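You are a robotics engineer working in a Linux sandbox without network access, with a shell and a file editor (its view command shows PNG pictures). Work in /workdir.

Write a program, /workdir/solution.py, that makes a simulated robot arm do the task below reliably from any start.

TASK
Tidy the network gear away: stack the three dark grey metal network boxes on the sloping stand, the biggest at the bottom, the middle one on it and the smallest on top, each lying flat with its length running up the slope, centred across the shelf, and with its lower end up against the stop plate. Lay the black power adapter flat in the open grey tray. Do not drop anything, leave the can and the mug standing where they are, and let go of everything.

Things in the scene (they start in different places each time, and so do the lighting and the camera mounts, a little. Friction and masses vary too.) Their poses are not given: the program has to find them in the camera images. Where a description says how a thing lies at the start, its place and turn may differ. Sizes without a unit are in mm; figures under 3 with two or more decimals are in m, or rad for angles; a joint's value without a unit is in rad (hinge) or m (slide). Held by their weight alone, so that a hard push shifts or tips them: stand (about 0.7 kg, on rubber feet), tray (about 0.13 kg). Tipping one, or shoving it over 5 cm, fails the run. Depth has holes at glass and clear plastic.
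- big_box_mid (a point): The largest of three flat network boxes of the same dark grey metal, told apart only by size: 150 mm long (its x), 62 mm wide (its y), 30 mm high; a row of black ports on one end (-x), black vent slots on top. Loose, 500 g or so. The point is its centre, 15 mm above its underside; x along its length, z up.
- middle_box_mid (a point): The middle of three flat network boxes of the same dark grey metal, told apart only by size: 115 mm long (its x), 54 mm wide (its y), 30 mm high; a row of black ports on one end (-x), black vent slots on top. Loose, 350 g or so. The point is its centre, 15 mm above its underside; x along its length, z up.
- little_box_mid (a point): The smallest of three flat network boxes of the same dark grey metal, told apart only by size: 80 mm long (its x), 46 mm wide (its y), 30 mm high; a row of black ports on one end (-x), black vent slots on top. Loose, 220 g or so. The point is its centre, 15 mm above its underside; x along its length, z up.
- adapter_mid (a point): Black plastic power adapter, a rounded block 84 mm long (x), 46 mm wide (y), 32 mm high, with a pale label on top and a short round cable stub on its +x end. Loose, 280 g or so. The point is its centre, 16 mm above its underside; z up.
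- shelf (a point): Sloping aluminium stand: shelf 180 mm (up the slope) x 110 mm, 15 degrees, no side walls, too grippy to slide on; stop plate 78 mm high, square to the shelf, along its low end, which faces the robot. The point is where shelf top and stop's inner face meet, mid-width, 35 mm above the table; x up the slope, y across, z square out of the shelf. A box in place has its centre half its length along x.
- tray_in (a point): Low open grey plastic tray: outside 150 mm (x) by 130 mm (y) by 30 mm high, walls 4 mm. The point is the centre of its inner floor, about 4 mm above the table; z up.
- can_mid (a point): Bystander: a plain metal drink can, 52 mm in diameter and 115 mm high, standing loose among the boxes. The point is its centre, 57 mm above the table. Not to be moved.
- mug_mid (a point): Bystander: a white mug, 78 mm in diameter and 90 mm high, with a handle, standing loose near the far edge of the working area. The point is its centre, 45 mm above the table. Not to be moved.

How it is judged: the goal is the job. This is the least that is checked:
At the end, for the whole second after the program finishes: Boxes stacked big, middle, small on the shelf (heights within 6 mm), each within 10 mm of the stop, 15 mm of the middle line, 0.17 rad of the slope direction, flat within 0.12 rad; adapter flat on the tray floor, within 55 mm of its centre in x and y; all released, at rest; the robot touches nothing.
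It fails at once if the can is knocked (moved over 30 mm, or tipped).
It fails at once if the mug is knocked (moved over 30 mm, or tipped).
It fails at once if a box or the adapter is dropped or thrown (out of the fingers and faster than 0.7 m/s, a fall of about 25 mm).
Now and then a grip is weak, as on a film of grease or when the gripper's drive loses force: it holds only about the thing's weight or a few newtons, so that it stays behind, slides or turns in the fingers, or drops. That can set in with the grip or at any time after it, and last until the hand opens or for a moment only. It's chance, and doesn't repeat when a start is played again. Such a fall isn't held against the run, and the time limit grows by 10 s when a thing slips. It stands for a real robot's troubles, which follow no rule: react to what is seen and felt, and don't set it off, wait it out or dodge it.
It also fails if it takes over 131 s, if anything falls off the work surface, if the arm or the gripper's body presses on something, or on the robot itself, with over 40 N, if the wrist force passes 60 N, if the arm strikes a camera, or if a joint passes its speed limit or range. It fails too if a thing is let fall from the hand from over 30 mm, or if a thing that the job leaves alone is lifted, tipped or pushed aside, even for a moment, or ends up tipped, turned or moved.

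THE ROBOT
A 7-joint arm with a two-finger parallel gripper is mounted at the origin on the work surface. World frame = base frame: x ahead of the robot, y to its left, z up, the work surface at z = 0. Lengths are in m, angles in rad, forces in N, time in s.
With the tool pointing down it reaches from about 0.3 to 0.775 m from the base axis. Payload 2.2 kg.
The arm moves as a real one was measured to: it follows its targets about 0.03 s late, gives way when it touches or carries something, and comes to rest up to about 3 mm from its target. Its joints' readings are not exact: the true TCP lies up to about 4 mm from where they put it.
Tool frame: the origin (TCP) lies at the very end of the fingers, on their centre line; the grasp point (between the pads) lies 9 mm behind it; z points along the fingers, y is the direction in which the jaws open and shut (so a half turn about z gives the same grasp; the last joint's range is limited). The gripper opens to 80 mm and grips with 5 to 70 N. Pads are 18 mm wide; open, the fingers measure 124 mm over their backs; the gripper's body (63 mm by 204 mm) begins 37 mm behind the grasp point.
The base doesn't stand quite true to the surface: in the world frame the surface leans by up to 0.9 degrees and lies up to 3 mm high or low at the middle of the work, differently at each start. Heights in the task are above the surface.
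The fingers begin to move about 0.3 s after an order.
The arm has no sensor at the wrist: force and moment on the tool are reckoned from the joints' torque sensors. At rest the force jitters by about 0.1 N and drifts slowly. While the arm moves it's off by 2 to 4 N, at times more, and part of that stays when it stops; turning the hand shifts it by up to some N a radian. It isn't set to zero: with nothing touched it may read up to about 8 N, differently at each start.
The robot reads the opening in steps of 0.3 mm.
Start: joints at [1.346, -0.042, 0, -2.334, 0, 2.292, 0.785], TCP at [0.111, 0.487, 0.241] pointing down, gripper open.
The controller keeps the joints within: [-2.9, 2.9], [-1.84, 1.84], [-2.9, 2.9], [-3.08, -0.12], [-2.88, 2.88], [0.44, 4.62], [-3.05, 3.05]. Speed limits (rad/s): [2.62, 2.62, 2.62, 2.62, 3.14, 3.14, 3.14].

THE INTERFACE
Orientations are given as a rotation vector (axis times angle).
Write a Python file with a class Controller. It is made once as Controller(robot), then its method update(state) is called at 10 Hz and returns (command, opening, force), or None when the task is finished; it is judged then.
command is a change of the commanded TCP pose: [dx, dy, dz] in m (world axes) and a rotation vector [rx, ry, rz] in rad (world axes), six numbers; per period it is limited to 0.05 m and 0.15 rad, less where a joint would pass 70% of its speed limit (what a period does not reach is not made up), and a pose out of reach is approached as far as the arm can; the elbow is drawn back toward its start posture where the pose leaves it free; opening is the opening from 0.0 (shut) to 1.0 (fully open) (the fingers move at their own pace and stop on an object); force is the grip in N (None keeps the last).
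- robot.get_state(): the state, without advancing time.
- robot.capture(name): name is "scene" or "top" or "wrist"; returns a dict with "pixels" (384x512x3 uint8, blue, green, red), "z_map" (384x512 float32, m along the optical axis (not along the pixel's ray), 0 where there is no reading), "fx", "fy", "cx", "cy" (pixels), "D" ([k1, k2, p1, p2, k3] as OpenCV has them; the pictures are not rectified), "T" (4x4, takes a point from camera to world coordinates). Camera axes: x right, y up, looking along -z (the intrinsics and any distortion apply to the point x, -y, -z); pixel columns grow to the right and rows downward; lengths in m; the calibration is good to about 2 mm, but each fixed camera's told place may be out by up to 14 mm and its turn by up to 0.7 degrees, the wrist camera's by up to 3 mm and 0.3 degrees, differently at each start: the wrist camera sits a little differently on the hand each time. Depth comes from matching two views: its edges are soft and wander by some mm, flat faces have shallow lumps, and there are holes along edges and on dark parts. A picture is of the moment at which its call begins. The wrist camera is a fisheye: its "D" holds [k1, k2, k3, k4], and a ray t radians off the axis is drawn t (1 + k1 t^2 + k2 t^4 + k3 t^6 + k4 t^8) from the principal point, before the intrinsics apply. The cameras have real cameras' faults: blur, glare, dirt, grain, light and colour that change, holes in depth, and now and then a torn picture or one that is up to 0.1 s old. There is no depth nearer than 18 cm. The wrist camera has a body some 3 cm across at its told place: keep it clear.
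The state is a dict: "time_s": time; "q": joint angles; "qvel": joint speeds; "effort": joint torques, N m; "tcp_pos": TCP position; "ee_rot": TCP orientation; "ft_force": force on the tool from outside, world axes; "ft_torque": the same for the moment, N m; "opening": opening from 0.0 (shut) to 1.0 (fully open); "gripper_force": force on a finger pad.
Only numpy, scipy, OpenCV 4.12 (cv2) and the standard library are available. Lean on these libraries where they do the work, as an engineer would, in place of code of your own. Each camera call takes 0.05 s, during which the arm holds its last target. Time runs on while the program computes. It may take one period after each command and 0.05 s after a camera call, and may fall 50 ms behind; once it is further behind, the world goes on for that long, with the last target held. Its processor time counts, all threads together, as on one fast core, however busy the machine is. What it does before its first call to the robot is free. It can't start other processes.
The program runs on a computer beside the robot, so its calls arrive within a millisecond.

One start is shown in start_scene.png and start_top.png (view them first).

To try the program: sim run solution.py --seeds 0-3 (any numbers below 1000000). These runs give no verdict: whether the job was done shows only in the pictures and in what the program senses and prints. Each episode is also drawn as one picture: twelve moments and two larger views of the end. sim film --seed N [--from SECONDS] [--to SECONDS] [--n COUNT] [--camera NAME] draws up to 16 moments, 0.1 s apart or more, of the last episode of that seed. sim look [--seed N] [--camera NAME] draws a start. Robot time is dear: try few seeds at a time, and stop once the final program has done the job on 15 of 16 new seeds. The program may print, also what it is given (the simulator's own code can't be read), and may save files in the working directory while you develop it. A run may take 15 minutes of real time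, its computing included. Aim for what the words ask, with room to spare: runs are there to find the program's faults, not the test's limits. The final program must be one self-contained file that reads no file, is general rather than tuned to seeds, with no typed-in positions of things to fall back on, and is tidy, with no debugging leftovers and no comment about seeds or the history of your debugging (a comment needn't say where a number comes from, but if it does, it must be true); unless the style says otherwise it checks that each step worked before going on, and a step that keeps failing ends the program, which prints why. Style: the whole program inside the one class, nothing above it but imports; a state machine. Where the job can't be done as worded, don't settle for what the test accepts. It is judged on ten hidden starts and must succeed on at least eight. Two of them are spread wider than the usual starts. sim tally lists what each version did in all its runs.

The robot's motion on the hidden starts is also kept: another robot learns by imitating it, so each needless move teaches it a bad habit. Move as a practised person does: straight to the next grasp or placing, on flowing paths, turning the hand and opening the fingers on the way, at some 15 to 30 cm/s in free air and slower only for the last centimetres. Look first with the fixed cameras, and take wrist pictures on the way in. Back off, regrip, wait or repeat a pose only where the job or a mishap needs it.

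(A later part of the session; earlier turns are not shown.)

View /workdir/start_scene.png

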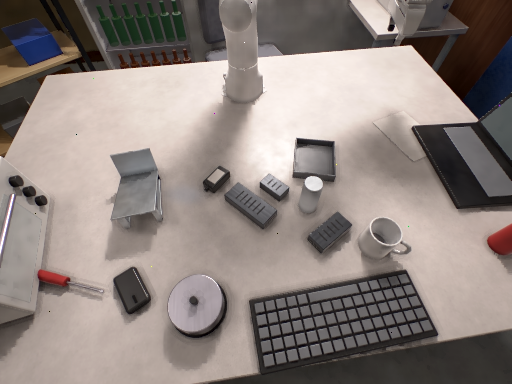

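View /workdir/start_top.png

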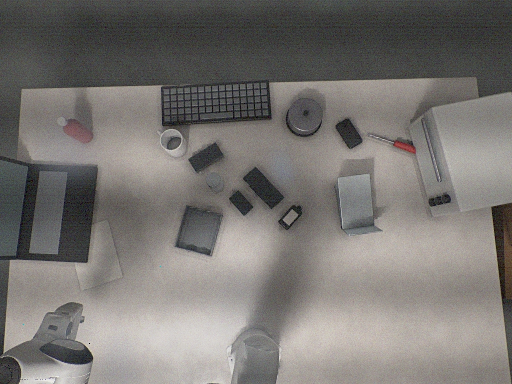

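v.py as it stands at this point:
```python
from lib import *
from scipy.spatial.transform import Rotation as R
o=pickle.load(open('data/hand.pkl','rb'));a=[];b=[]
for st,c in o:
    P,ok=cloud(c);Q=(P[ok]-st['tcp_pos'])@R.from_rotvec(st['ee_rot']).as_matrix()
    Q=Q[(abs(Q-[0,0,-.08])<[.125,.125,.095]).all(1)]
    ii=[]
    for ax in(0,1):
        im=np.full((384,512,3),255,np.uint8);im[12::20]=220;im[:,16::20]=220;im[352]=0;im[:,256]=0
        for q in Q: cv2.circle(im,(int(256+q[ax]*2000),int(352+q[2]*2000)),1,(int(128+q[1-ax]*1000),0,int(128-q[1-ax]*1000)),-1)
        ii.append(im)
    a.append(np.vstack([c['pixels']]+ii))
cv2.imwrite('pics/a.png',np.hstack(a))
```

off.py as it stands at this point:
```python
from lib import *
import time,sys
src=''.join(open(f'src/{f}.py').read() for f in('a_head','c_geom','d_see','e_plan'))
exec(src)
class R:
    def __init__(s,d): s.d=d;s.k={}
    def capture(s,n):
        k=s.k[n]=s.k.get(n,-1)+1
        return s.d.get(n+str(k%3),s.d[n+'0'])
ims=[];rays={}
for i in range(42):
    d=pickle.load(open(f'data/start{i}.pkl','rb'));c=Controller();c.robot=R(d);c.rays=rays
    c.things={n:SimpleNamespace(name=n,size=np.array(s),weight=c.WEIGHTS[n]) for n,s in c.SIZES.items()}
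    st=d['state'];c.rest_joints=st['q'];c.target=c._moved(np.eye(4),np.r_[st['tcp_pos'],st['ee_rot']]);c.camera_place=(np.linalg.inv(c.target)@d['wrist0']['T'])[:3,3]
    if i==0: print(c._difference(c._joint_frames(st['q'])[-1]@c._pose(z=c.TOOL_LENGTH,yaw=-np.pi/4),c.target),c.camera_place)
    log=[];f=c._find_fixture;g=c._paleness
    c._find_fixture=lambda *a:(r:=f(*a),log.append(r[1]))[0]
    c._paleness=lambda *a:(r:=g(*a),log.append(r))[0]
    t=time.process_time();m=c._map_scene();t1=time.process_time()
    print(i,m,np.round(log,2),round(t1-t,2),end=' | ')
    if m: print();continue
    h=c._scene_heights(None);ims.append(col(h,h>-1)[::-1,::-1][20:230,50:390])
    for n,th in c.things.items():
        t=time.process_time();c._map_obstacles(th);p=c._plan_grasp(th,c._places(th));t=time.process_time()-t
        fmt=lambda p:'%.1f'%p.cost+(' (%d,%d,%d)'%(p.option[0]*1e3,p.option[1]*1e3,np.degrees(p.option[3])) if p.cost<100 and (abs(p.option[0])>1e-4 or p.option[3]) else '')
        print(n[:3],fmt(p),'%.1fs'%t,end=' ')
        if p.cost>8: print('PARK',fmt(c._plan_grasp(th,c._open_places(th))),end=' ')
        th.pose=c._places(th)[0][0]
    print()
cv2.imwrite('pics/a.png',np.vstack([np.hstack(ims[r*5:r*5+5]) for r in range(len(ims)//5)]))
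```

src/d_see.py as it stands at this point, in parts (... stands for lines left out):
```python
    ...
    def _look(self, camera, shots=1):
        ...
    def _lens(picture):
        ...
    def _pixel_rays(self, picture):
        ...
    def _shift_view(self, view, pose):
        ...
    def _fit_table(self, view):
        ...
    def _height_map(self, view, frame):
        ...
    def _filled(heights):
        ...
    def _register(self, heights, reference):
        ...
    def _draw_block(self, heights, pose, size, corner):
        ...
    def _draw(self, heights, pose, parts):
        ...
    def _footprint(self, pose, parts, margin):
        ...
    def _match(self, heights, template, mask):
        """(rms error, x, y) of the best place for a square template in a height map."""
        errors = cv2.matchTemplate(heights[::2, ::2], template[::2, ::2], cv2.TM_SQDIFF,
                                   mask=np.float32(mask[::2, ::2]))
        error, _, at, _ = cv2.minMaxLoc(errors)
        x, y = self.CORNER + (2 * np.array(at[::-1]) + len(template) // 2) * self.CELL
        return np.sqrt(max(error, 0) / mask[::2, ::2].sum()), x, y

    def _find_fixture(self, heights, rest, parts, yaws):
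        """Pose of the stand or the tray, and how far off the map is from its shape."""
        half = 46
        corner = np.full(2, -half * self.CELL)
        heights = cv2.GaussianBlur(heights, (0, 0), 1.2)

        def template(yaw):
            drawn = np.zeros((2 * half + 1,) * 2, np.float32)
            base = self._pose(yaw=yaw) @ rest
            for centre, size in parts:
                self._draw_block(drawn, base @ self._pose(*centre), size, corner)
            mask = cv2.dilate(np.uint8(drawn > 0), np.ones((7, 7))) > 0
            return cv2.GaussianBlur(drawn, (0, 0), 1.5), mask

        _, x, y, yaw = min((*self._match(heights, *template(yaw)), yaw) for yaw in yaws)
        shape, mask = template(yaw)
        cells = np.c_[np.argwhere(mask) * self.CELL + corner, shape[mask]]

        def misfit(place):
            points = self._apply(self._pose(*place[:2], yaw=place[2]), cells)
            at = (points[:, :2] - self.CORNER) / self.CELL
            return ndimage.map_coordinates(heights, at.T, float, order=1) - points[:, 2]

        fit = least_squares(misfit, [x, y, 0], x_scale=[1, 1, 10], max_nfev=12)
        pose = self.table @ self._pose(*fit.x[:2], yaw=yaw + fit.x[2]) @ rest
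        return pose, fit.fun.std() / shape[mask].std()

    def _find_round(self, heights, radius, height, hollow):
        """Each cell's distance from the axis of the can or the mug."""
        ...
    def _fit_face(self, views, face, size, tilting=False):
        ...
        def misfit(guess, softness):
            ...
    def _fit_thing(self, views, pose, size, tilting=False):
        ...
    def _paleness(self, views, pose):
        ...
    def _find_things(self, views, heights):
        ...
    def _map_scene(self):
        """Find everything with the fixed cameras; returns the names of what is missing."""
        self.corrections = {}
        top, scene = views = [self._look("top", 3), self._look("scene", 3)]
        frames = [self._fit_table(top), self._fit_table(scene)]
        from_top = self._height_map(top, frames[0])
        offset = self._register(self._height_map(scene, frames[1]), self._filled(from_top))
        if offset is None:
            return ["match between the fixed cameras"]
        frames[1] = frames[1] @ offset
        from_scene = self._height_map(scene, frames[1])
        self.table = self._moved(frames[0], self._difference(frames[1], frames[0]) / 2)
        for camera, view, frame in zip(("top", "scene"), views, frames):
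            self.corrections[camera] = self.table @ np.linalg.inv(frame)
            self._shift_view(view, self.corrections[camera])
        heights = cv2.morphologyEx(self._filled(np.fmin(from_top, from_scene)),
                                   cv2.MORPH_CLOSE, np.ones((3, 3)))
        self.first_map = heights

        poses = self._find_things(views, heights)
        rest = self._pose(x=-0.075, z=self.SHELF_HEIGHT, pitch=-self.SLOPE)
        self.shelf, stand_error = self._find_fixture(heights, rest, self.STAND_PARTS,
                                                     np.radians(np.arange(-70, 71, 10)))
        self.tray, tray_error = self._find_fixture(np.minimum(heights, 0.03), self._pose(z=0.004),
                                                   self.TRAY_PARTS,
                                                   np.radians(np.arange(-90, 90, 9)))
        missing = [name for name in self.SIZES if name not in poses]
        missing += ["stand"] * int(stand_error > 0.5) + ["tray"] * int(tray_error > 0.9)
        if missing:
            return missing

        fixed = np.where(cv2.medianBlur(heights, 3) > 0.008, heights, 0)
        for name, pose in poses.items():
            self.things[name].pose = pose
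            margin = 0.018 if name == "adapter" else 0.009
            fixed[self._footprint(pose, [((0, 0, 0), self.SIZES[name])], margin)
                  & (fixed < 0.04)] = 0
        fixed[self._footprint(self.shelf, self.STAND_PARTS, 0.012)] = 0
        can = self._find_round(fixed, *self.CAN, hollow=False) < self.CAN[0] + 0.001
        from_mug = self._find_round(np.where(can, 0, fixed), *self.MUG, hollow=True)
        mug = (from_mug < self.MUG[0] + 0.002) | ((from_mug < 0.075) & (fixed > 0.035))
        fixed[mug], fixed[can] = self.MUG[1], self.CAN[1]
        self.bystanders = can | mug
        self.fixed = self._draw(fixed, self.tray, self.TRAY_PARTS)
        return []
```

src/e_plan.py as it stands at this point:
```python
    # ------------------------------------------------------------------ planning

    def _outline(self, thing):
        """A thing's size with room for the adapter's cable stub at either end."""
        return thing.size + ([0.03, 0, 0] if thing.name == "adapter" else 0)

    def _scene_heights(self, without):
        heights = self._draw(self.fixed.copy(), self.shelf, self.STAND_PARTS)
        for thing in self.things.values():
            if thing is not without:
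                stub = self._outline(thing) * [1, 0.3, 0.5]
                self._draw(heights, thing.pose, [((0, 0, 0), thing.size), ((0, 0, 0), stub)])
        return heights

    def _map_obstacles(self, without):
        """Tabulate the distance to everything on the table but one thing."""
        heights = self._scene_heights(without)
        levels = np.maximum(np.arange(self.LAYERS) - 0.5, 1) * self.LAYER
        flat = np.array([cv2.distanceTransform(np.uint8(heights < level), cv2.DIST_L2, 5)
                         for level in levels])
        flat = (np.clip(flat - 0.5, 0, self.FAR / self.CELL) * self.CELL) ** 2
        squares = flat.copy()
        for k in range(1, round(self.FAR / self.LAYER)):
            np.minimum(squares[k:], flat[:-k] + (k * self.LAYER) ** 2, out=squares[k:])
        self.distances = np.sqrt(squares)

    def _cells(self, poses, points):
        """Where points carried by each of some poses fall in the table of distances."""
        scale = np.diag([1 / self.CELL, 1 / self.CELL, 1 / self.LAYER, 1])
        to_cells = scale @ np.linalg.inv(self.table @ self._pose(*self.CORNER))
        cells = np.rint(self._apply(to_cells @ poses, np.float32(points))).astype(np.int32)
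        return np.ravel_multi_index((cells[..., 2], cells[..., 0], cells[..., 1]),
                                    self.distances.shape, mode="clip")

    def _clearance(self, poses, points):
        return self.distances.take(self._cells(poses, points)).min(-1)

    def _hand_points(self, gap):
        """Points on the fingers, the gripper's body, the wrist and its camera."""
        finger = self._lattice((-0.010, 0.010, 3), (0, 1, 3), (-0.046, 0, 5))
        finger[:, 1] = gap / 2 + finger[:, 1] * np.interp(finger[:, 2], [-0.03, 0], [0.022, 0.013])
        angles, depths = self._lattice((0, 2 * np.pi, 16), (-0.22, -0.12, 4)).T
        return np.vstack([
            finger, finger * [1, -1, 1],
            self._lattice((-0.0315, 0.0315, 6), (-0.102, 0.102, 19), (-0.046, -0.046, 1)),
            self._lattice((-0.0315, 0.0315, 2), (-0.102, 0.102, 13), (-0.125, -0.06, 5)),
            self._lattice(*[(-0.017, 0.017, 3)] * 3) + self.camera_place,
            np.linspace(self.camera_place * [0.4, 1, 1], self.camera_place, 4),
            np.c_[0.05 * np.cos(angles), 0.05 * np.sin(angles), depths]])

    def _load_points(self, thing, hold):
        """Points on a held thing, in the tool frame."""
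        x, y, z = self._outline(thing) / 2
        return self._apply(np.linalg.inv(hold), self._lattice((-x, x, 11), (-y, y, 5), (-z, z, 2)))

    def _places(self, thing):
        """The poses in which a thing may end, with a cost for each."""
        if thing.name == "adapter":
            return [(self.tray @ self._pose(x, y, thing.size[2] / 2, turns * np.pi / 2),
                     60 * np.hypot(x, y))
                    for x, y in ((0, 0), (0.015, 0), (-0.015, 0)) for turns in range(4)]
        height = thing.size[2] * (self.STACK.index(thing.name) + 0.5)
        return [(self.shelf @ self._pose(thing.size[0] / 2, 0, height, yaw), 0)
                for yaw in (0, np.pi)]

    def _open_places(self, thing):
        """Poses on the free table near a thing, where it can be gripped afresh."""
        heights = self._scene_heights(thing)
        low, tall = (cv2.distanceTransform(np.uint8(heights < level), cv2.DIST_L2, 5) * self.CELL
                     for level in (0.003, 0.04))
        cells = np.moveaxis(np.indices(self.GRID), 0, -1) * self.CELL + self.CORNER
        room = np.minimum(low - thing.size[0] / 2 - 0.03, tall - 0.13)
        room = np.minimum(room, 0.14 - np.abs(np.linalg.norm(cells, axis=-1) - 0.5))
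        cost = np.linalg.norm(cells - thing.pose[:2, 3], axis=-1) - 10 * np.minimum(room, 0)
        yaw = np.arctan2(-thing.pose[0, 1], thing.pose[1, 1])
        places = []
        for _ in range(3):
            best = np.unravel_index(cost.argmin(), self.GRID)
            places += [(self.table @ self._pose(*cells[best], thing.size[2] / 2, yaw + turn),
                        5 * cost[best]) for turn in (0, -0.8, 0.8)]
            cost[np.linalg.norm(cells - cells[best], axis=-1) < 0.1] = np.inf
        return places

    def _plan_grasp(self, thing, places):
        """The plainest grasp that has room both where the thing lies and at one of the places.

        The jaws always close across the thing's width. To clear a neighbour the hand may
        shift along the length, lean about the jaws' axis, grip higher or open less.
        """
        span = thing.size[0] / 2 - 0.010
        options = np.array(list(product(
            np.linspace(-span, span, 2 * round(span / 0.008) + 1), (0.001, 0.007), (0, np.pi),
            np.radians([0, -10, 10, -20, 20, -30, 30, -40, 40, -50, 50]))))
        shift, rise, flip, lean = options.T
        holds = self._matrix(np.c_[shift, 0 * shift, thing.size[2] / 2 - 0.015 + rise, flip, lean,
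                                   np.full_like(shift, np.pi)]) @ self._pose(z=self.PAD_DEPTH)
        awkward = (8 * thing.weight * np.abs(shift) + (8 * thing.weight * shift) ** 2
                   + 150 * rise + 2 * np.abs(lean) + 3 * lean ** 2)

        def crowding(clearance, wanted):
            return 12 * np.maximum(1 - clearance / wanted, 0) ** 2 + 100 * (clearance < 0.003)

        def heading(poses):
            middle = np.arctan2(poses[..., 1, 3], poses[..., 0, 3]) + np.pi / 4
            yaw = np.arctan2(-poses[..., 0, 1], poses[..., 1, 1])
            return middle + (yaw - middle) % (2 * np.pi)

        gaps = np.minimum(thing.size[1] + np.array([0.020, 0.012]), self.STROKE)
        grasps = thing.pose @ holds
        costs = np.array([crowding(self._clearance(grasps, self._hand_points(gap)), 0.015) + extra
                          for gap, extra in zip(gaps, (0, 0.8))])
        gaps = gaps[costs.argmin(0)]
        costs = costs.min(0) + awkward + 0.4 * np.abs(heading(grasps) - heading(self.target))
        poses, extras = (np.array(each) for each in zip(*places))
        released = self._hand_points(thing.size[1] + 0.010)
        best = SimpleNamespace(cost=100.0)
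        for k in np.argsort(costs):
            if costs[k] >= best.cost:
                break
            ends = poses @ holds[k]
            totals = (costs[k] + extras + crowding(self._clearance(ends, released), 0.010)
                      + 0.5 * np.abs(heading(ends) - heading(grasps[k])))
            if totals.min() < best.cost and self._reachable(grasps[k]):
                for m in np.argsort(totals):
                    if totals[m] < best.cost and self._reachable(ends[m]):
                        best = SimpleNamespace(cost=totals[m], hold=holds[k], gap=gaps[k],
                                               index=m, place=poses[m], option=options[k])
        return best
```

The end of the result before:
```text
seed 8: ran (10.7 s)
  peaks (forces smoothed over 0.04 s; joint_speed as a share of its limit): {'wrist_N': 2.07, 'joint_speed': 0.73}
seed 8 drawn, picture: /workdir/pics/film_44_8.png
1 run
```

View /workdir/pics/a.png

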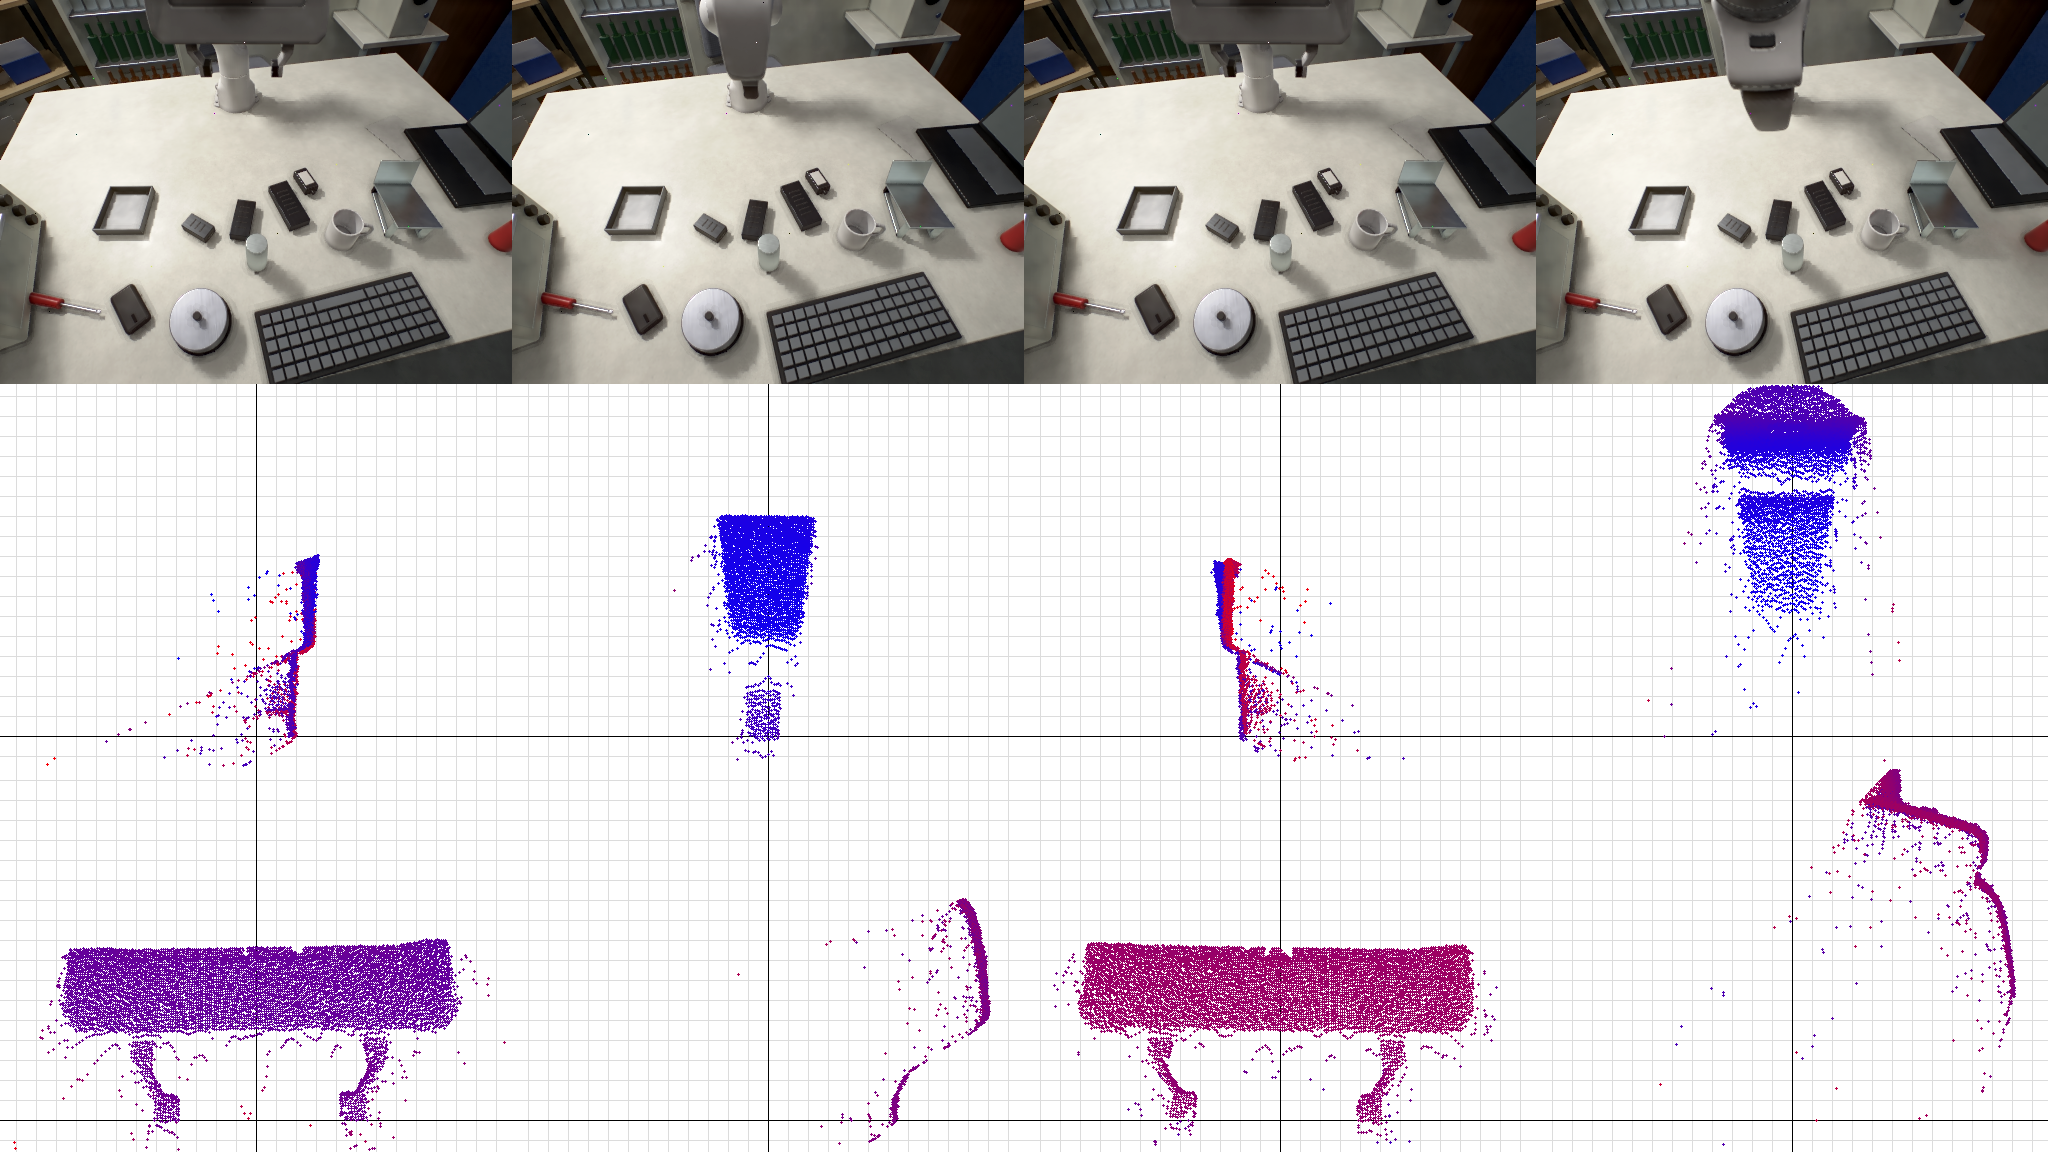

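```bash
cd /workdir; cat > ed.py <<'E'
import re
def sub(f,a,b):
    p=f'src/{f}.py';s=open(p).read();assert s.count(a)==1,(f,s.count(a),a);open(p,'w').write(s.replace(a,b))
def func(f,name,b):
    p=f'src/{f}.py';s=open(p).read()
    m=re.search(r'(    @staticmethod\n)?    def %s\(.*?(?=^    (def |@|# ---)|\Z)'%name,s,re.S|re.M);assert m,name
    open(p,'w').write(s[:m.start()]+(b.strip('\n')+'\n\n' if b else '')+s[m.end():])
E
python3 - <<'E'
from ed import *
sub('d_see','return pose, fit.fun.std() / shape[mask].std()','return pose, np.corrcoef(fit.fun + shape[mask], shape[mask])[0, 1]')
sub('d_see','and how far off the map is from its shape','and how well the map correlates with its shape')
sub('d_see','self.shelf, stand_error','self.shelf, stand_match')
sub('d_see','''        self.tray, tray_error = self._find_fixture(np.minimum(heights, 0.03), self._pose(z=0.004),
                                                   self.TRAY_PARTS,
''','''        # Soft depth edges flatten the tray's thin walls, so low relief is magnified.
        relief = np.clip(3 * (heights - 0.003), 0, 0.03)
        self.tray, tray_match = self._find_fixture(relief, self._pose(z=0.004), self.TRAY_PARTS,
''')
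sub('d_see','int(stand_error > 0.5) + ["tray"] * int(tray_error > 0.9)','int(stand_match < 0.7) + ["tray"] * int(tray_match < 0.4)')
func('e_plan','_hand_points','''
    def _finger_points(self, gap):
        finger = self._lattice((-0.010, 0.010, 3), (0, 1, 3), (-0.04, 0, 5))
        thickness = np.interp(finger[:, 2], [-0.035, -0.012], [0.025, 0.014])
        finger[:, 1] = gap / 2 + finger[:, 1] * thickness
        return np.vstack([finger, finger * [1, -1, 1]])

    def _body_points(self):
        """Points on the gripper's tapering body, the wrist and its camera."""
        body = np.vstack([self._lattice((-1, 1, 4), (-0.102, 0.102, 19), (-0.046, -0.046, 1)),
                          self._lattice((-1, 1, 2), (-0.102, 0.102, 13), (-0.125, -0.06, 5))])
        body[:, 0] *= np.interp(body[:, 2], [-0.11, -0.046], [0.0315, 0.020])
        angles, depths = self._lattice((0, 2 * np.pi, 16), (-0.22, -0.13, 4)).T
        return np.vstack([body, self._lattice(*[(-0.017, 0.017, 3)] * 3) + self.camera_place,
                          np.linspace(self.camera_place * [0.4, 1, 1], self.camera_place, 4),
                          np.c_[0.05 * np.cos(angles), 0.05 * np.sin(angles), depths]])

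    def _hand_points(self, gap):
        return np.vstack([self._body_points(), self._finger_points(gap)])
''')
func('e_plan','_plan_grasp','''
    def _holds(self, thing, options):
        """Tool poses in a thing's frame from rows of shift, rise, flip, lean, twist, roll."""
        shift, rise, flip, lean, twist, roll = np.moveaxis(options, -1, 0)
        zero = np.zeros_like(shift)
        skew = np.stack([shift, zero, thing.size[2] / 2 - 0.014 + rise, twist, zero, roll], -1)
        square = np.stack([zero, zero, zero, flip, lean, zero + np.pi], -1)
        return self._matrix(skew) @ self._matrix(square) @ self._pose(z=self.PAD_DEPTH)

    def _plan_grasp(self, thing, places, skews=((0, 0),)):
        """The plainest grasp that has room both where the thing lies and at one of the places.

        The jaws close across the thing's width. To clear a neighbour the hand may shift along
        the length, lean about the jaws' axis, grip higher or open less. A skew is a twist and
        a roll in degrees, which the thing gives way to as the jaws close.
        """
        span = thing.size[0] / 2 - 0.012
        options = np.array([[*rest, *np.radians(skew)] for *rest, skew in product(
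            np.linspace(-span, span, 2 * round(span / 0.009) + 1), (0, 0.006), (0, np.pi),
            np.radians([0, -10, 10, -20, 20, -30, 30, -40, 40]), skews)])
        shift, rise, _, lean, twist, roll = np.abs(options.T)
        grasps = thing.pose @ self._holds(thing, options)
        holds = self._holds(thing, options * [1, 1, 1, 1, 0, 0])
        moment = 8 * thing.weight * shift
        awkward = (moment + moment ** 2 + 20 * shift + 150 * rise + 2 * lean + 3 * lean ** 2
                   + 6 * twist + 12 * roll + (twist + roll > 0))

        def crowding(clearance, wanted):
            return 14 * np.maximum(1 - clearance / wanted, 0) ** 2 + 100 * (clearance < 0.003)

        def heading(poses):
            least = np.arctan2(poses[..., 1, 3], poses[..., 0, 3]) - 0.75 * np.pi
            return least + (np.arctan2(poses[..., 1, 0], poses[..., 0, 0]) - least) % (2 * np.pi)

        width = thing.size[1] / np.cos(twist + roll) + 0.018 * np.tan(twist + roll)
        gaps = np.minimum(width + [[0.020], [0.012]], self.STROKE)
        closed = self._finger_points(0)
        fingers = np.full(gaps.shape, self.FAR)
        for side in (-1, 1):
            opened = np.tile(grasps, (2, 1, 1, 1))
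            opened[..., :3, 3] += opened[..., :3, 1] * side * gaps[..., None] / 2
            fingers = np.minimum(fingers, self._clearance(opened, closed[side * closed[:, 1] >= 0]))
        costs = crowding(fingers, 0.010) + [[0], [0.8]]
        gaps = np.choose(costs.argmin(0), gaps)
        costs = (costs.min(0) + crowding(self._clearance(grasps, self._body_points()), 0.016)
                 + awkward + 100 * (width > self.STROKE - 0.009)
                 + 0.4 * np.abs(heading(grasps) - heading(self.target)))

        poses, extras = (np.array(each) for each in zip(*places))
        released = self._hand_points(thing.size[1] + 0.012)
        outline = self._load_points(thing, np.eye(4))
        room = min(self._clearance(thing.pose, outline), 0.010)
        best = SimpleNamespace(cost=100.0)
        for k in np.argsort(costs):
            if costs[k] + extras.min() >= best.cost:
                break
            if self._clearance(grasps[k] @ np.linalg.inv(holds[k]), outline) < room - 0.001:
                continue
            ends = poses @ holds[k]
            totals = (costs[k] + extras + crowding(self._clearance(ends, released), 0.008)
                      + 0.5 * np.abs(heading(ends) - heading(grasps[k])))
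            if totals.min() < best.cost and self._reachable(grasps[k]):
                for m in np.argsort(totals):
                    if totals[m] < best.cost and self._reachable(ends[m]):
                        best = SimpleNamespace(cost=totals[m], option=options[k], hold=holds[k],
                                               width=width[k], gap=gaps[k], place=poses[m])
        return best

    def _plan_path(self, goal, points, rises=(0.025, 0.06, 0.10), drops=(0.03, 0.06, 0.10),
                   loaded=False):
        """The shortest clear arch to a pose, as a curve of tool vectors over 0..1.

        It leaves and arrives vertically, over one of the given rises and drops, and the hand
        turns in between. A load goes round the can and the mug if that is little further.
        """
        start, end = self._tool_vector(self.target), self._tool_vector(goal)
        up = np.eye(6)[2]
        across = np.r_[start[1] - end[1], end[0] - start[0], np.zeros(4)]
        across /= max(np.linalg.norm(across), 0.05)
        polygons = []
        for rise, drop, height, side in product(rises, drops, (0, 0.12, 0.15, 0.19, 0.25),
                                                (0, -0.07, 0.07, -0.14, 0.14)):
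            first, last = start + 1.5 * rise * up, end + 1.4 * drop * up
            middle = first + np.outer([0.25, 0.75], last - first) + side * across
            middle[:, 2] = np.maximum(middle[:, 2], height)
            radius = np.linalg.norm(middle[:, :2], axis=1, keepdims=True)
            middle[:, :2] *= np.clip(radius, 0.34, 0.74) / radius
            polygons.append([start, start + 0.5 * rise * up, first, *middle,
                             last, end + 0.6 * drop * up, end])
        knots = np.r_[0, 0, np.linspace(0, 1, 7), 1, 1]
        samples = BSpline(knots, np.array(polygons), 2, axis=1)(np.linspace(0, 1, 37))
        lengths = np.linalg.norm(np.diff(samples[..., :3], axis=1), axis=-1).sum(1)
        room = self._clearance(np.array([self.target, goal]), points)
        over = np.tile(cv2.dilate(np.uint8(self.bystanders), np.ones((31, 31))).ravel(),
                       self.LAYERS)
        best_cost, best = np.inf, None
        for k in np.argsort(lengths):
            if lengths[k] >= best_cost:
                break
            poses = self._matrix(samples[k, 6:-6])
            away = np.linalg.norm(poses[:, None, :2, 3] - [start[:2], end[:2]], axis=-1)
            wanted = np.minimum((room - 0.002 + 0.3 * away).min(1), 0.020)
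            cost = lengths[k] + 200 * max((wanted - self._clearance(poses, points)).max(), 0)
            if loaded:
                cost += 0.1 * over[self._cells(poses, np.zeros((1, 3)))].any()
            if cost < best_cost:
                best_cost, best = cost, k
        return BSpline(knots, np.array(polygons[best]), 2)

    def _timed(self, curve, end_speed=0.0):
        """Tool poses along a curve, one for each period, slowing in bends and at the end."""
        vectors = curve(np.linspace(0, 1, 241))
        steps = np.diff(vectors, axis=0) * np.repeat([1, self.SPEED / self.TURN_SPEED], 3)
        lengths = np.linalg.norm(steps.reshape(-1, 2, 3), axis=-1).max(1) + 1e-9
        bends = np.linalg.norm(np.diff(steps / lengths[:, None], axis=0), axis=1) / lengths[1:]
        gone = np.r_[0, np.cumsum(lengths)]
        limits = np.r_[0, np.sqrt(1.5 * self.ACCELERATION / (bends + 1e-6)), end_speed]
        limits = np.minimum(limits, np.minimum(0.035 + 3 * (gone[-1] - gone), self.SPEED))
        speeds = np.sqrt((limits ** 2 + 2 * self.ACCELERATION * np.abs(gone - gone[:, None])).min(1))
        times = np.r_[0, np.cumsum(2 * lengths / (speeds[1:] + speeds[:-1]))]
        ticks = np.linspace(0, times[-1], int(np.ceil(times[-1] / self.PERIOD)) + 1)
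        return list(self._matrix(interp1d(times, vectors, axis=0)(ticks[1:])))

    def _steer(self, goal):
        """Bend the rest of the path smoothly onto a corrected goal."""
        self.path = self.path or [self.target]
        move = self._difference(goal, self.path[-1])
        count = int(np.clip(len(self.path) - 6, 3, 8))
        self.path += [self.path[-1]] * (count - len(self.path))
        shares = np.sin(np.minimum(np.arange(1, len(self.path) + 1) / count, 1) * np.pi / 2) ** 2
        self.path = [self._moved(pose, share * move) for pose, share in zip(self.path, shares)]
''')
s=open('off.py').read()
s=s.replace("' (%d,%d,%d)'%(p.option[0]*1e3,p.option[1]*1e3,np.degrees(p.option[3])) if p.cost<100 and (abs(p.option[0])>1e-4 or p.option[3])","' (%.0f,%.0f,%.0f,%.0f,%.0f)'%(p.option[0]*1e3,p.option[1]*1e3,*np.degrees(p.option[3:])) if p.cost<100 and p.cost>2.5")
s=s.replace("        if p.cost>8:","        if p.cost>5: print('SKEW',fmt(c._plan_grasp(th,c._places(th),[(12,0),(-12,0),(24,0),(-24,0),(0,10),(0,-10),(0,18),(0,-18)])),end=' ')\n        if p.cost>8:").replace(",'%.1fs'%t","").replace("np.round(log,2)","np.round(log[2:],2)")
open('off.py','w').write(s)
E
OMP_NUM_THREADS=1 OPENBLAS_NUM_THREADS=1 OPENCV_FOR_THREADS_NUM=1 python3 off.py
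```

```text
[-0.     -0.     -0.0002  0.      0.      0.    ] [ 0.0823  0.0111 -0.0926]
0 ['tray'] [0.96 0.09] 0.48 | 
1 [] [0.93 0.42] 0.43 | ada 0.8 big 1.5 mid 1.4 lit 5.4 (-28,6,30,0,0) SKEW 5.3 (-28,0,10,12,0) 
2 ['tray'] [0.95 0.06] 0.41 | 
3 ['tray'] [0.93 0.15] 0.43 | 
4 ['tray'] [0.96 0.23] 0.36 | 
5 ['tray'] [0.93 0.02] 0.28 | 
6 ['tray'] [0.94 0.26] 0.31 | 
7 ['tray'] [0.93 0.03] 0.3 | 
8 ['tray'] [0.92 0.14] 0.27 | 
9 ['tray'] [0.93 0.08] 0.26 | 
10 ['tray'] [0.98 0.02] 0.26 | 
11 ['tray'] [0.97 0.  ] 0.26 | 
12 ['tray'] [0.96 0.23] 0.26 | 
13 ['tray'] [0.95 0.1 ] 0.27 | 
14 ['tray'] [0.93 0.23] 0.27 | 
15 ['tray'] [ 0.98 -0.07] 0.27 | 
16 [] [0.91 0.62] 0.28 | ada 8.5 (-30,0,-40,0,0) SKEW 6.0 (-30,0,-20,-12,0) PARK 7.9 (-30,0,-40,0,0) big 1.6 mid 9.3 (-46,6,-40,0,0) SKEW 5.7 (0,6,0,0,-10) PARK 8.8 (-46,6,-40,0,0) lit 1.4 
17 ['tray'] [0.94 0.27] 0.25 | 
18 ['tray'] [0.94 0.08] 0.26 | 
19 ['tray'] [ 0.93 -0.01] 0.27 | 
20 ['tray'] [0.94 0.13] 0.26 | 
21 ['tray'] [0.9  0.14] 0.26 | 
22 ['tray'] [0.96 0.22] 0.3 | 
23 ['tray'] [0.94 0.24] 0.36 | 
24 ['tray'] [0.96 0.25] 0.26 | 
25 ['tray'] [0.95 0.2 ] 0.25 | 
26 ['tray'] [0.91 0.14] 0.26 | 
27 ['tray'] [0.97 0.08] 0.26 | 
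28 ['tray'] [0.97 0.24] 0.28 | 
29 ['tray'] [ 0.96 -0.2 ] 0.27 | 
30 ['tray'] [0.96 0.16] 0.26 | 
31 ['tray'] [0.96 0.07] 0.25 | 
32 ['tray'] [0.93 0.13] 0.26 | 
33 [] [0.96 0.54] 0.32 | ada 2.4 big 1.6 mid 1.7 lit 1.8 
34 ['tray'] [0.95 0.13] 0.28 | 
35 ['tray'] [ 0.91 -0.07] 0.25 | 
36 ['tray'] [0.95 0.02] 0.25 | 
37 ['tray'] [ 0.97 -0.07] 0.26 | 
38 ['tray'] [0.93 0.07] 0.25 | 
39 ['tray'] [0.95 0.09] 0.33 | 
40 ['tray'] [0.96 0.29] 0.26 | 
41 ['tray'] [0.96 0.25] 0.3 | 
Traceback (most recent call last):
  File "/workdir/off.py", line 31, in <module>
    cv2.imwrite('pics/a.png',np.vstack([np.hstack(ims[r*5:r*5+5]) for r in range(len(ims)//5)]))
                             ~~~~~~~~~^^^^^^^^^^^^^^^^^^^^^^^^^^^^^^^^^^^^^^^^^^^^^^^^^^^^^^^^^
ValueError: need at least one array to concatenate
```

```bash
cd /workdir; python3 - <<'E'
from ed import *
sub('d_see','''    def _find_fixture(self, heights, rest, parts, yaws):''','''    @staticmethod
    def _ridges(heights):
        """Only the thin walls of a height map, which soft depth edges show lower than they are."""
        return np.clip(cv2.morphologyEx(heights, cv2.MORPH_TOPHAT, np.ones((7, 7))), 0.003, 0.016)

    def _find_fixture(self, heights, rest, parts, yaws, relief=np.asarray):''')
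sub('d_see','cv2.GaussianBlur(heights, (0, 0), 1.2)','cv2.GaussianBlur(relief(heights), (0, 0), 1.2)')
sub('d_see','cv2.GaussianBlur(drawn, (0, 0), 1.5)','cv2.GaussianBlur(relief(drawn), (0, 0), 1.5)')
sub('d_see','''        # Soft depth edges flatten the tray's thin walls, so low relief is magnified.
        relief = np.clip(3 * (heights - 0.003), 0, 0.03)
''','')
sub('d_see','_find_fixture(relief,','_find_fixture(heights,')
sub('d_see','np.arange(-90, 90, 9)))','np.arange(-86, 90, 9)), self._ridges)')
E
export OMP_NUM_THREADS=1 OPENBLAS_NUM_THREADS=1 OPENCV_FOR_THREADS_NUM=1; python3 off.py
```

```text
[-0.     -0.     -0.0002  0.      0.      0.    ] [ 0.0823  0.0111 -0.0926]
0 ['tray'] [0.96 0.38] 0.53 | 
1 [] [0.93 0.54] 0.46 | ada 100.0 SKEW 100.0 PARK 0.5 big 1.5 mid 1.4 lit 5.4 (-28,6,30,0,0) SKEW 5.3 (-28,0,10,12,0) 
2 [] [0.95 0.94] 0.32 | ada 2.3 big 4.2 (18,0,-20,0,0) mid 2.5 lit 2.1 
3 [] [0.93 0.84] 0.36 | ada 5.6 (30,6,0,0,0) SKEW 5.3 (-30,0,-10,12,0) big 1.7 mid 5.4 (-27,6,-20,0,0) SKEW 5.4 (-9,6,-10,0,10) lit 4.1 (-19,6,-30,0,0) 
4 ['tray'] [0.96 0.34] 0.28 | 
5 [] [0.93 0.42] 0.29 | ada 100.0 SKEW 100.0 PARK 100.0 big 1.5 mid 1.5 lit 1.4 
6 ['tray'] [0.94 0.37] 0.39 | 
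7 [] [0.93 0.44] 0.33 | ada 100.0 SKEW 100.0 PARK 0.5 big 5.4 (-18,0,-20,0,0) SKEW 5.0 (-9,6,-10,12,0) mid 6.4 (36,0,20,0,0) SKEW 5.4 (18,0,10,12,0) lit 4.1 (-19,0,20,0,0) 
8 [] [0.92 0.45] 0.31 | ada 100.0 SKEW 100.0 PARK 2.2 big 1.5 mid 1.4 lit 1.4 
9 [] [0.93 0.86] 0.3 | ada 0.6 big 1.8 mid 2.0 lit 1.3 
10 ['tray'] [0.98 0.3 ] 0.34 | 
11 ['tray'] [0.97 0.38] 0.28 | 
12 ['tray'] [0.96 0.37] 0.27 | 
13 [] [0.95 0.43] 0.31 | ada 100.0 SKEW 100.0 PARK 0.7 big 2.1 mid 2.4 lit 1.4 
14 ['tray'] [0.93 0.39] 0.41 | 
15 ['tray'] [0.98 0.31] 0.56 | 
16 [] [0.91 0.87] 0.43 | ada 8.6 (-30,6,-40,0,0) SKEW 6.0 (-30,0,-20,-12,0) PARK 8.8 (-30,6,-40,0,0) big 1.6 mid 9.3 (-46,6,-40,0,0) SKEW 5.7 (0,6,0,0,-10) PARK 8.8 (-46,6,-40,0,0) lit 1.4 
17 [] [0.94 0.45] 0.39 | ada 100.0 SKEW 100.0 PARK 0.2 big 1.5 mid 2.4 lit 2.2 
18 ['tray'] [0.94 0.33] 0.46 | 
19 [] [0.93 0.41] 0.49 | ada 100.0 SKEW 100.0 PARK 0.4 big 1.5 mid 100.0 SKEW 6.7 (0,6,10,0,-18) PARK 100.0 lit 1.4 
20 ['tray'] [0.94 0.32] 0.32 | 
21 ['tray'] [0.9  0.34] 0.37 | 
22 ['tray'] [0.96 0.37] 0.31 | 
23 [] [0.94 0.93] 0.3 | ada 0.7 big 1.9 mid 1.6 lit 1.3 
24 ['tray'] [0.96 0.36] 0.29 | 
25 ['tray'] [0.95 0.33] 0.3 | 
26 ['tray'] [0.91 0.39] 0.33 | 
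27 ['tray'] [0.97 0.34] 0.27 | 
28 ['tray'] [0.97 0.33] 0.33 | 
29 ['tray'] [0.96 0.38] 0.39 | 
30 ['tray'] [0.96 0.33] 0.38 | 
31 ['tray'] [0.96 0.34] 0.38 | 
32 [] [0.93 0.93] 0.41 | ada 1.0 big 14.8 (-63,6,-30,0,0) SKEW 11.8 (-45,0,-30,-12,0) PARK 13.0 (-63,0,-30,0,0) mid 1.7 lit 1.2 
33 ['tray'] [0.96 0.29] 0.38 | 
34 ['tray'] [0.95 0.36] 0.37 | 
35 ['tray'] [0.91 0.33] 0.38 | 
36 [] [0.95 0.42] 0.41 | ada 100.0 SKEW 100.0 PARK 1.6 big 1.5 mid 1.6 lit 1.3 
37 ['tray'] [0.97 0.34] 0.38 | 
38 ['tray'] [0.93 0.35] 0.37 | 
39 ['tray'] [0.95 0.36] 0.38 | 
40 ['tray'] [0.96 0.38] 0.37 | 
41 ['tray'] [0.96 0.31] 0.27 |
```

```bash
cd /workdir; cat > v.py <<'E'
exec(open('off.py').read().split('ims=[]')[0])
ims=[]
for i in (12,15,23):
    d=pickle.load(open(f'data/start{i}.pkl','rb'));c=Controller();c.robot=R(d);c.rays={}
    c.things={n:SimpleNamespace(name=n,size=np.array(s),weight=c.WEIGHTS[n]) for n,s in c.SIZES.items()}
    c._map_scene();h=c.first_map;m=c._draw(np.zeros(c.GRID,np.float32),c.tray,c.TRAY_PARTS)
    ims.append(np.hstack([col(x,x>-1,0,.03)[::-1,::-1] for x in(h,c._ridges(h),m)]))
cv2.imwrite('pics/a.png',np.vstack(ims))
E
python3 v.py
```

View /workdir/pics/a.png

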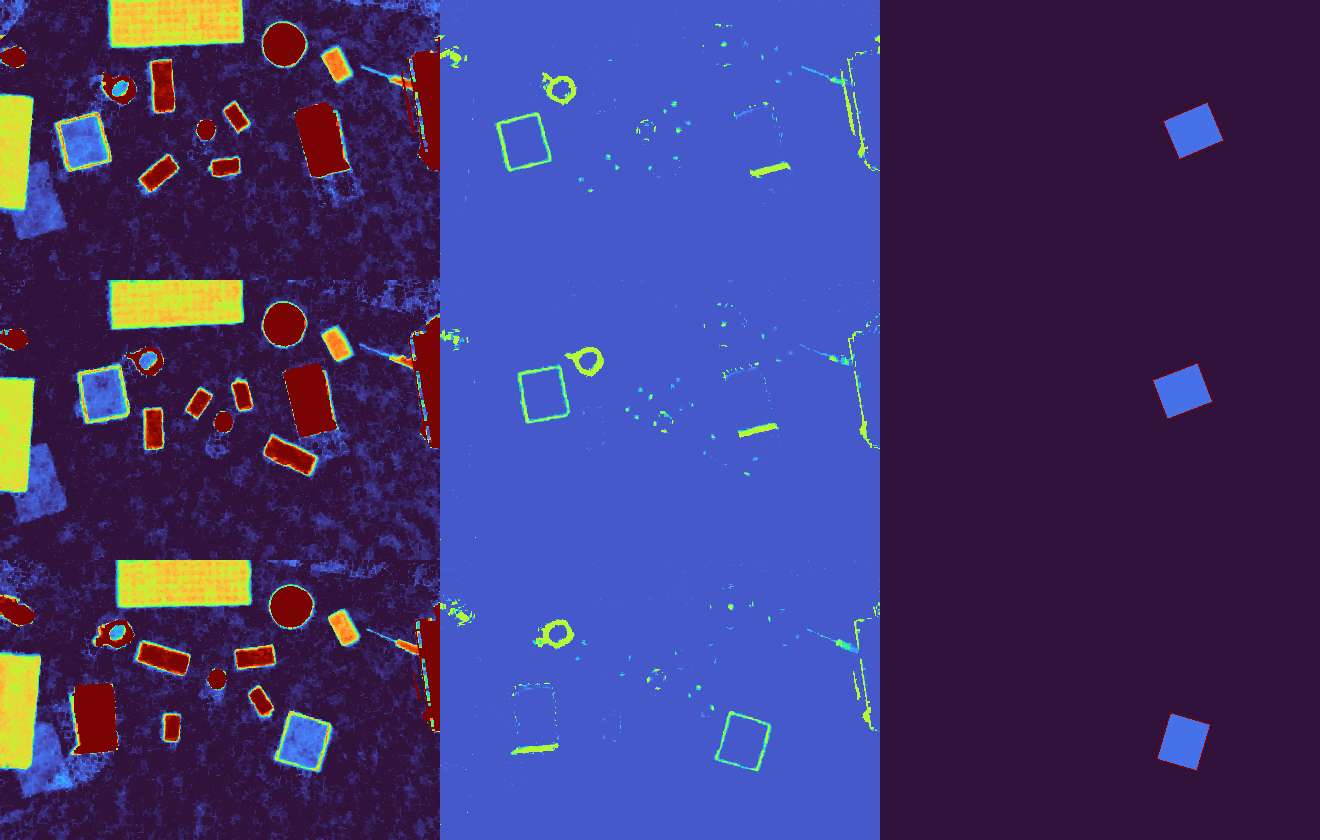

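```bash
cd /workdir; python3 - <<'E'
from ed import *
func('d_see','_ridges','''
    @staticmethod
    def _ridges(heights):
        """Only the thin walls of a height map, widened and cut to one height."""
        thin = cv2.morphologyEx(heights, cv2.MORPH_TOPHAT, np.ones((7, 7)))
        return np.clip(cv2.GaussianBlur(np.minimum(thin, 0.03), (0, 0), 1.2), 0.003, 0.008)
''')
sub('d_see','cv2.GaussianBlur(relief(drawn), (0, 0), 1.5)','cv2.GaussianBlur(relief(ndimage.grey_dilation(drawn, footprint=cross)), (0, 0), 1.5)')
sub('d_see','            return cv2.GaussianBlur(relief(ndimage.grey_dilation(drawn, footprint=cross)), (0, 0), 1.5)','''            drawn = cv2.dilate(drawn, cv2.getStructuringElement(cv2.MORPH_CROSS, (3, 3)))
            return cv2.GaussianBlur(relief(drawn), (0, 0), 1.5)''')
sub('d_see','tray_match < 0.4','tray_match < 0.6')
sub('d_see','x_scale=[1, 1, 10], max_nfev=12','x_scale=[1, 1, 10], max_nfev=12, gtol=None')
E
export OMP_NUM_THREADS=1 OPENBLAS_NUM_THREADS=1 OPENCV_FOR_THREADS_NUM=1; python3 off.py
```

```text
[-0.     -0.     -0.0002  0.      0.      0.    ] [ 0.0823  0.0111 -0.0926]
0 [] [0.93 0.95] 0.39 | ada 1.2 big 1.6 mid 2.8 (-18,6,0,0,0) lit 1.4 
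1 [] [0.93 0.94] 0.3 | ada 1.3 big 1.5 mid 1.4 lit 5.7 (-28,6,30,0,0) SKEW 5.1 (-28,0,10,12,0) 
2 [] [0.94 0.95] 0.44 | ada 2.2 big 4.2 (18,0,-20,0,0) mid 2.5 lit 2.1 
3 [] [0.91 0.87] 0.4 | ada 5.5 (30,6,10,0,0) SKEW 5.3 (-30,0,-10,12,0) big 1.7 mid 5.3 (-27,6,-20,0,0) SKEW 5.4 (-9,6,-10,0,10) lit 4.2 (-19,6,-30,0,0) 
4 [] [0.93 0.94] 0.31 | ada 0.8 big 1.4 mid 1.6 lit 2.7 (-9,6,-10,0,0) 
5 [] [0.92 0.95] 0.48 | ada 100.0 SKEW 7.9 (-0,6,-10,0,-18) PARK 100.0 big 1.5 mid 1.5 lit 1.4 
6 [] [0.94 0.92] 0.31 | ada 0.8 big 2.2 mid 6.5 (-36,6,-20,0,0) SKEW 6.1 (0,0,-20,24,0) lit 1.5 
7 [] [0.94 0.97] 0.31 | ada 0.5 big 5.4 (-18,0,-20,0,0) SKEW 5.0 (-9,6,-10,12,0) mid 6.4 (36,0,20,0,0) SKEW 5.4 (18,0,10,12,0) lit 4.1 (-19,0,20,0,0) 
8 [] [0.91 0.93] 0.31 | ada 2.3 big 1.5 mid 1.4 lit 1.4 
9 [] [0.9  0.84] 0.33 | ada 0.6 big 1.8 mid 2.0 lit 1.3 
10 [] [0.97 0.95] 0.31 | ada 0.7 big 8.8 (-9,6,0,0,0) SKEW 5.1 (-9,6,0,0,-10) PARK 9.1 (-9,6,0,0,0) mid 1.7 lit 1.4 
11 [] [0.92 0.95] 0.31 | ada 0.6 big 6.7 (-27,6,-30,0,0) SKEW 6.5 (-18,0,-20,12,0) mid 1.4 lit 1.9 
12 [] [0.96 0.97] 0.3 | ada 1.1 big 11.9 (63,0,10,0,0) SKEW 10.2 (45,6,10,-12,0) PARK 12.4 (63,0,10,0,0) mid 2.1 lit 6.0 (-19,6,-40,0,0) SKEW 5.3 (-19,0,-20,12,0) 
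13 [] [0.97 0.96] 0.47 | ada 0.2 big 2.1 mid 2.4 lit 1.4 
14 [] [0.96 0.93] 0.45 | ada 0.5 big 4.6 (-18,6,-10,0,0) mid 1.2 lit 1.9 
15 [] [0.96 0.97] 0.31 | ada 0.9 big 11.4 (63,6,0,0,0) SKEW 13.2 (-45,0,-40,-12,0) PARK 11.3 (63,0,10,0,0) mid 1.4 lit 6.0 (-28,6,-40,0,0) SKEW 6.0 (-28,0,10,12,0) 
16 [] [0.94 0.9 ] 0.48 | ada 8.6 (-30,6,-40,0,0) SKEW 6.0 (-30,0,-20,-12,0) PARK 8.8 (-30,6,-40,0,0) big 1.6 mid 9.3 (-46,6,-40,0,0) SKEW 5.7 (0,6,0,0,-10) PARK 8.8 (-46,6,-40,0,0) lit 1.4 
17 [] [0.96 0.95] 0.5 | ada 0.3 big 1.5 mid 2.4 lit 2.2 
18 [] [0.94 0.95] 0.47 | ada 1.5 big 2.8 (-9,6,-10,0,0) mid 1.6 lit 1.7 
19 [] [0.96 0.95] 0.32 | ada 0.9 big 1.5 mid 100.0 SKEW 6.7 (0,6,10,0,-18) PARK 100.0 lit 1.3 
20 [] [0.96 0.94] 0.3 | ada 0.7 big 1.5 mid 1.3 lit 2.0 
21 [] [0.89 0.91] 0.44 | ada 0.3 big 1.7 mid 1.3 lit 1.6 
22 [] [0.94 0.91] 0.32 | ada 0.6 big 8.1 (36,0,20,0,0) SKEW 6.8 (18,0,20,12,0) PARK 6.2 (36,0,20,0,0) mid 1.5 lit 2.9 (-19,6,-10,0,0) 
23 [] [0.91 0.92] 0.33 | ada 0.7 big 1.9 mid 1.6 lit 1.3 
24 [] [0.94 0.95] 0.33 | ada 1.5 big 2.2 mid 1.2 lit 1.2 
25 [] [0.9  0.95] 0.49 | ada 0.4 big 2.2 mid 1.5 lit 2.5 
26 [] [0.89 0.91] 0.31 | ada 1.5 big 1.8 mid 2.7 (18,0,10,0,0) lit 1.7 
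27 [] [0.96 0.96] 0.3 | ada 0.3 big 1.9 mid 2.3 lit 5.3 (-19,0,-30,0,0) SKEW 5.2 (-28,0,0,12,0) 
28 [] [0.95 0.97] 0.5 | ada 100.0 SKEW 6.6 (-30,0,-30,12,0) PARK 100.0 big 2.0 mid 1.6 lit 1.7 
29 [] [0.94 0.96] 0.46 | ada 0.8 big 1.6 mid 1.4 lit 2.0 
30 [] [0.97 0.92] 0.31 | ada 0.3 big 4.3 (-18,0,-20,0,0) mid 1.9 lit 5.9 (-9,6,-20,0,0) SKEW 6.2 (19,6,-20,-12,0) 
31 [] [0.94 0.95] 0.47 | ada 1.1 big 1.4 mid 1.3 lit 3.7 (28,0,10,0,0) 
32 [] [0.88 0.9 ] 0.31 | ada 0.7 big 14.8 (-63,6,-30,0,0) SKEW 11.8 (-45,0,-30,-12,0) PARK 13.0 (-63,0,-30,0,0) mid 1.7 lit 1.2 
33 [] [0.91 0.93] 0.33 | ada 1.7 big 1.6 mid 1.7 lit 1.8 
34 [] [0.93 0.95] 0.33 | ada 1.3 big 1.6 mid 1.3 lit 1.7 
35 [] [0.95 0.97] 0.32 | ada 0.9 big 7.2 (36,6,20,0,0) SKEW 6.5 (18,0,20,-12,0) mid 1.4 lit 4.7 (-19,6,30,0,0) 
36 [] [0.9  0.97] 0.32 | ada 1.8 big 1.5 mid 1.6 lit 1.3 
37 [] [0.94 0.96] 0.31 | ada 0.7 big 8.7 (36,0,20,0,0) SKEW 6.8 (18,0,20,12,0) PARK 7.0 (36,0,20,0,0) mid 1.7 lit 4.6 (19,0,30,0,0) 
38 [] [0.92 0.96] 0.31 | ada 1.0 big 1.5 mid 1.5 lit 1.3 
39 [] [0.91 0.97] 0.32 | ada 0.5 big 2.2 mid 7.5 (46,6,20,0,0) SKEW 6.5 (9,6,-10,24,0) lit 4.5 (19,0,30,0,0) 
40 [] [0.96 0.97] 0.32 | ada 0.7 big 1.5 mid 1.8 lit 1.3 
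41 [] [0.95 0.95] 0.32 | ada 0.7 big 2.9 (0,6,10,0,0) mid 2.4 lit 1.6
```

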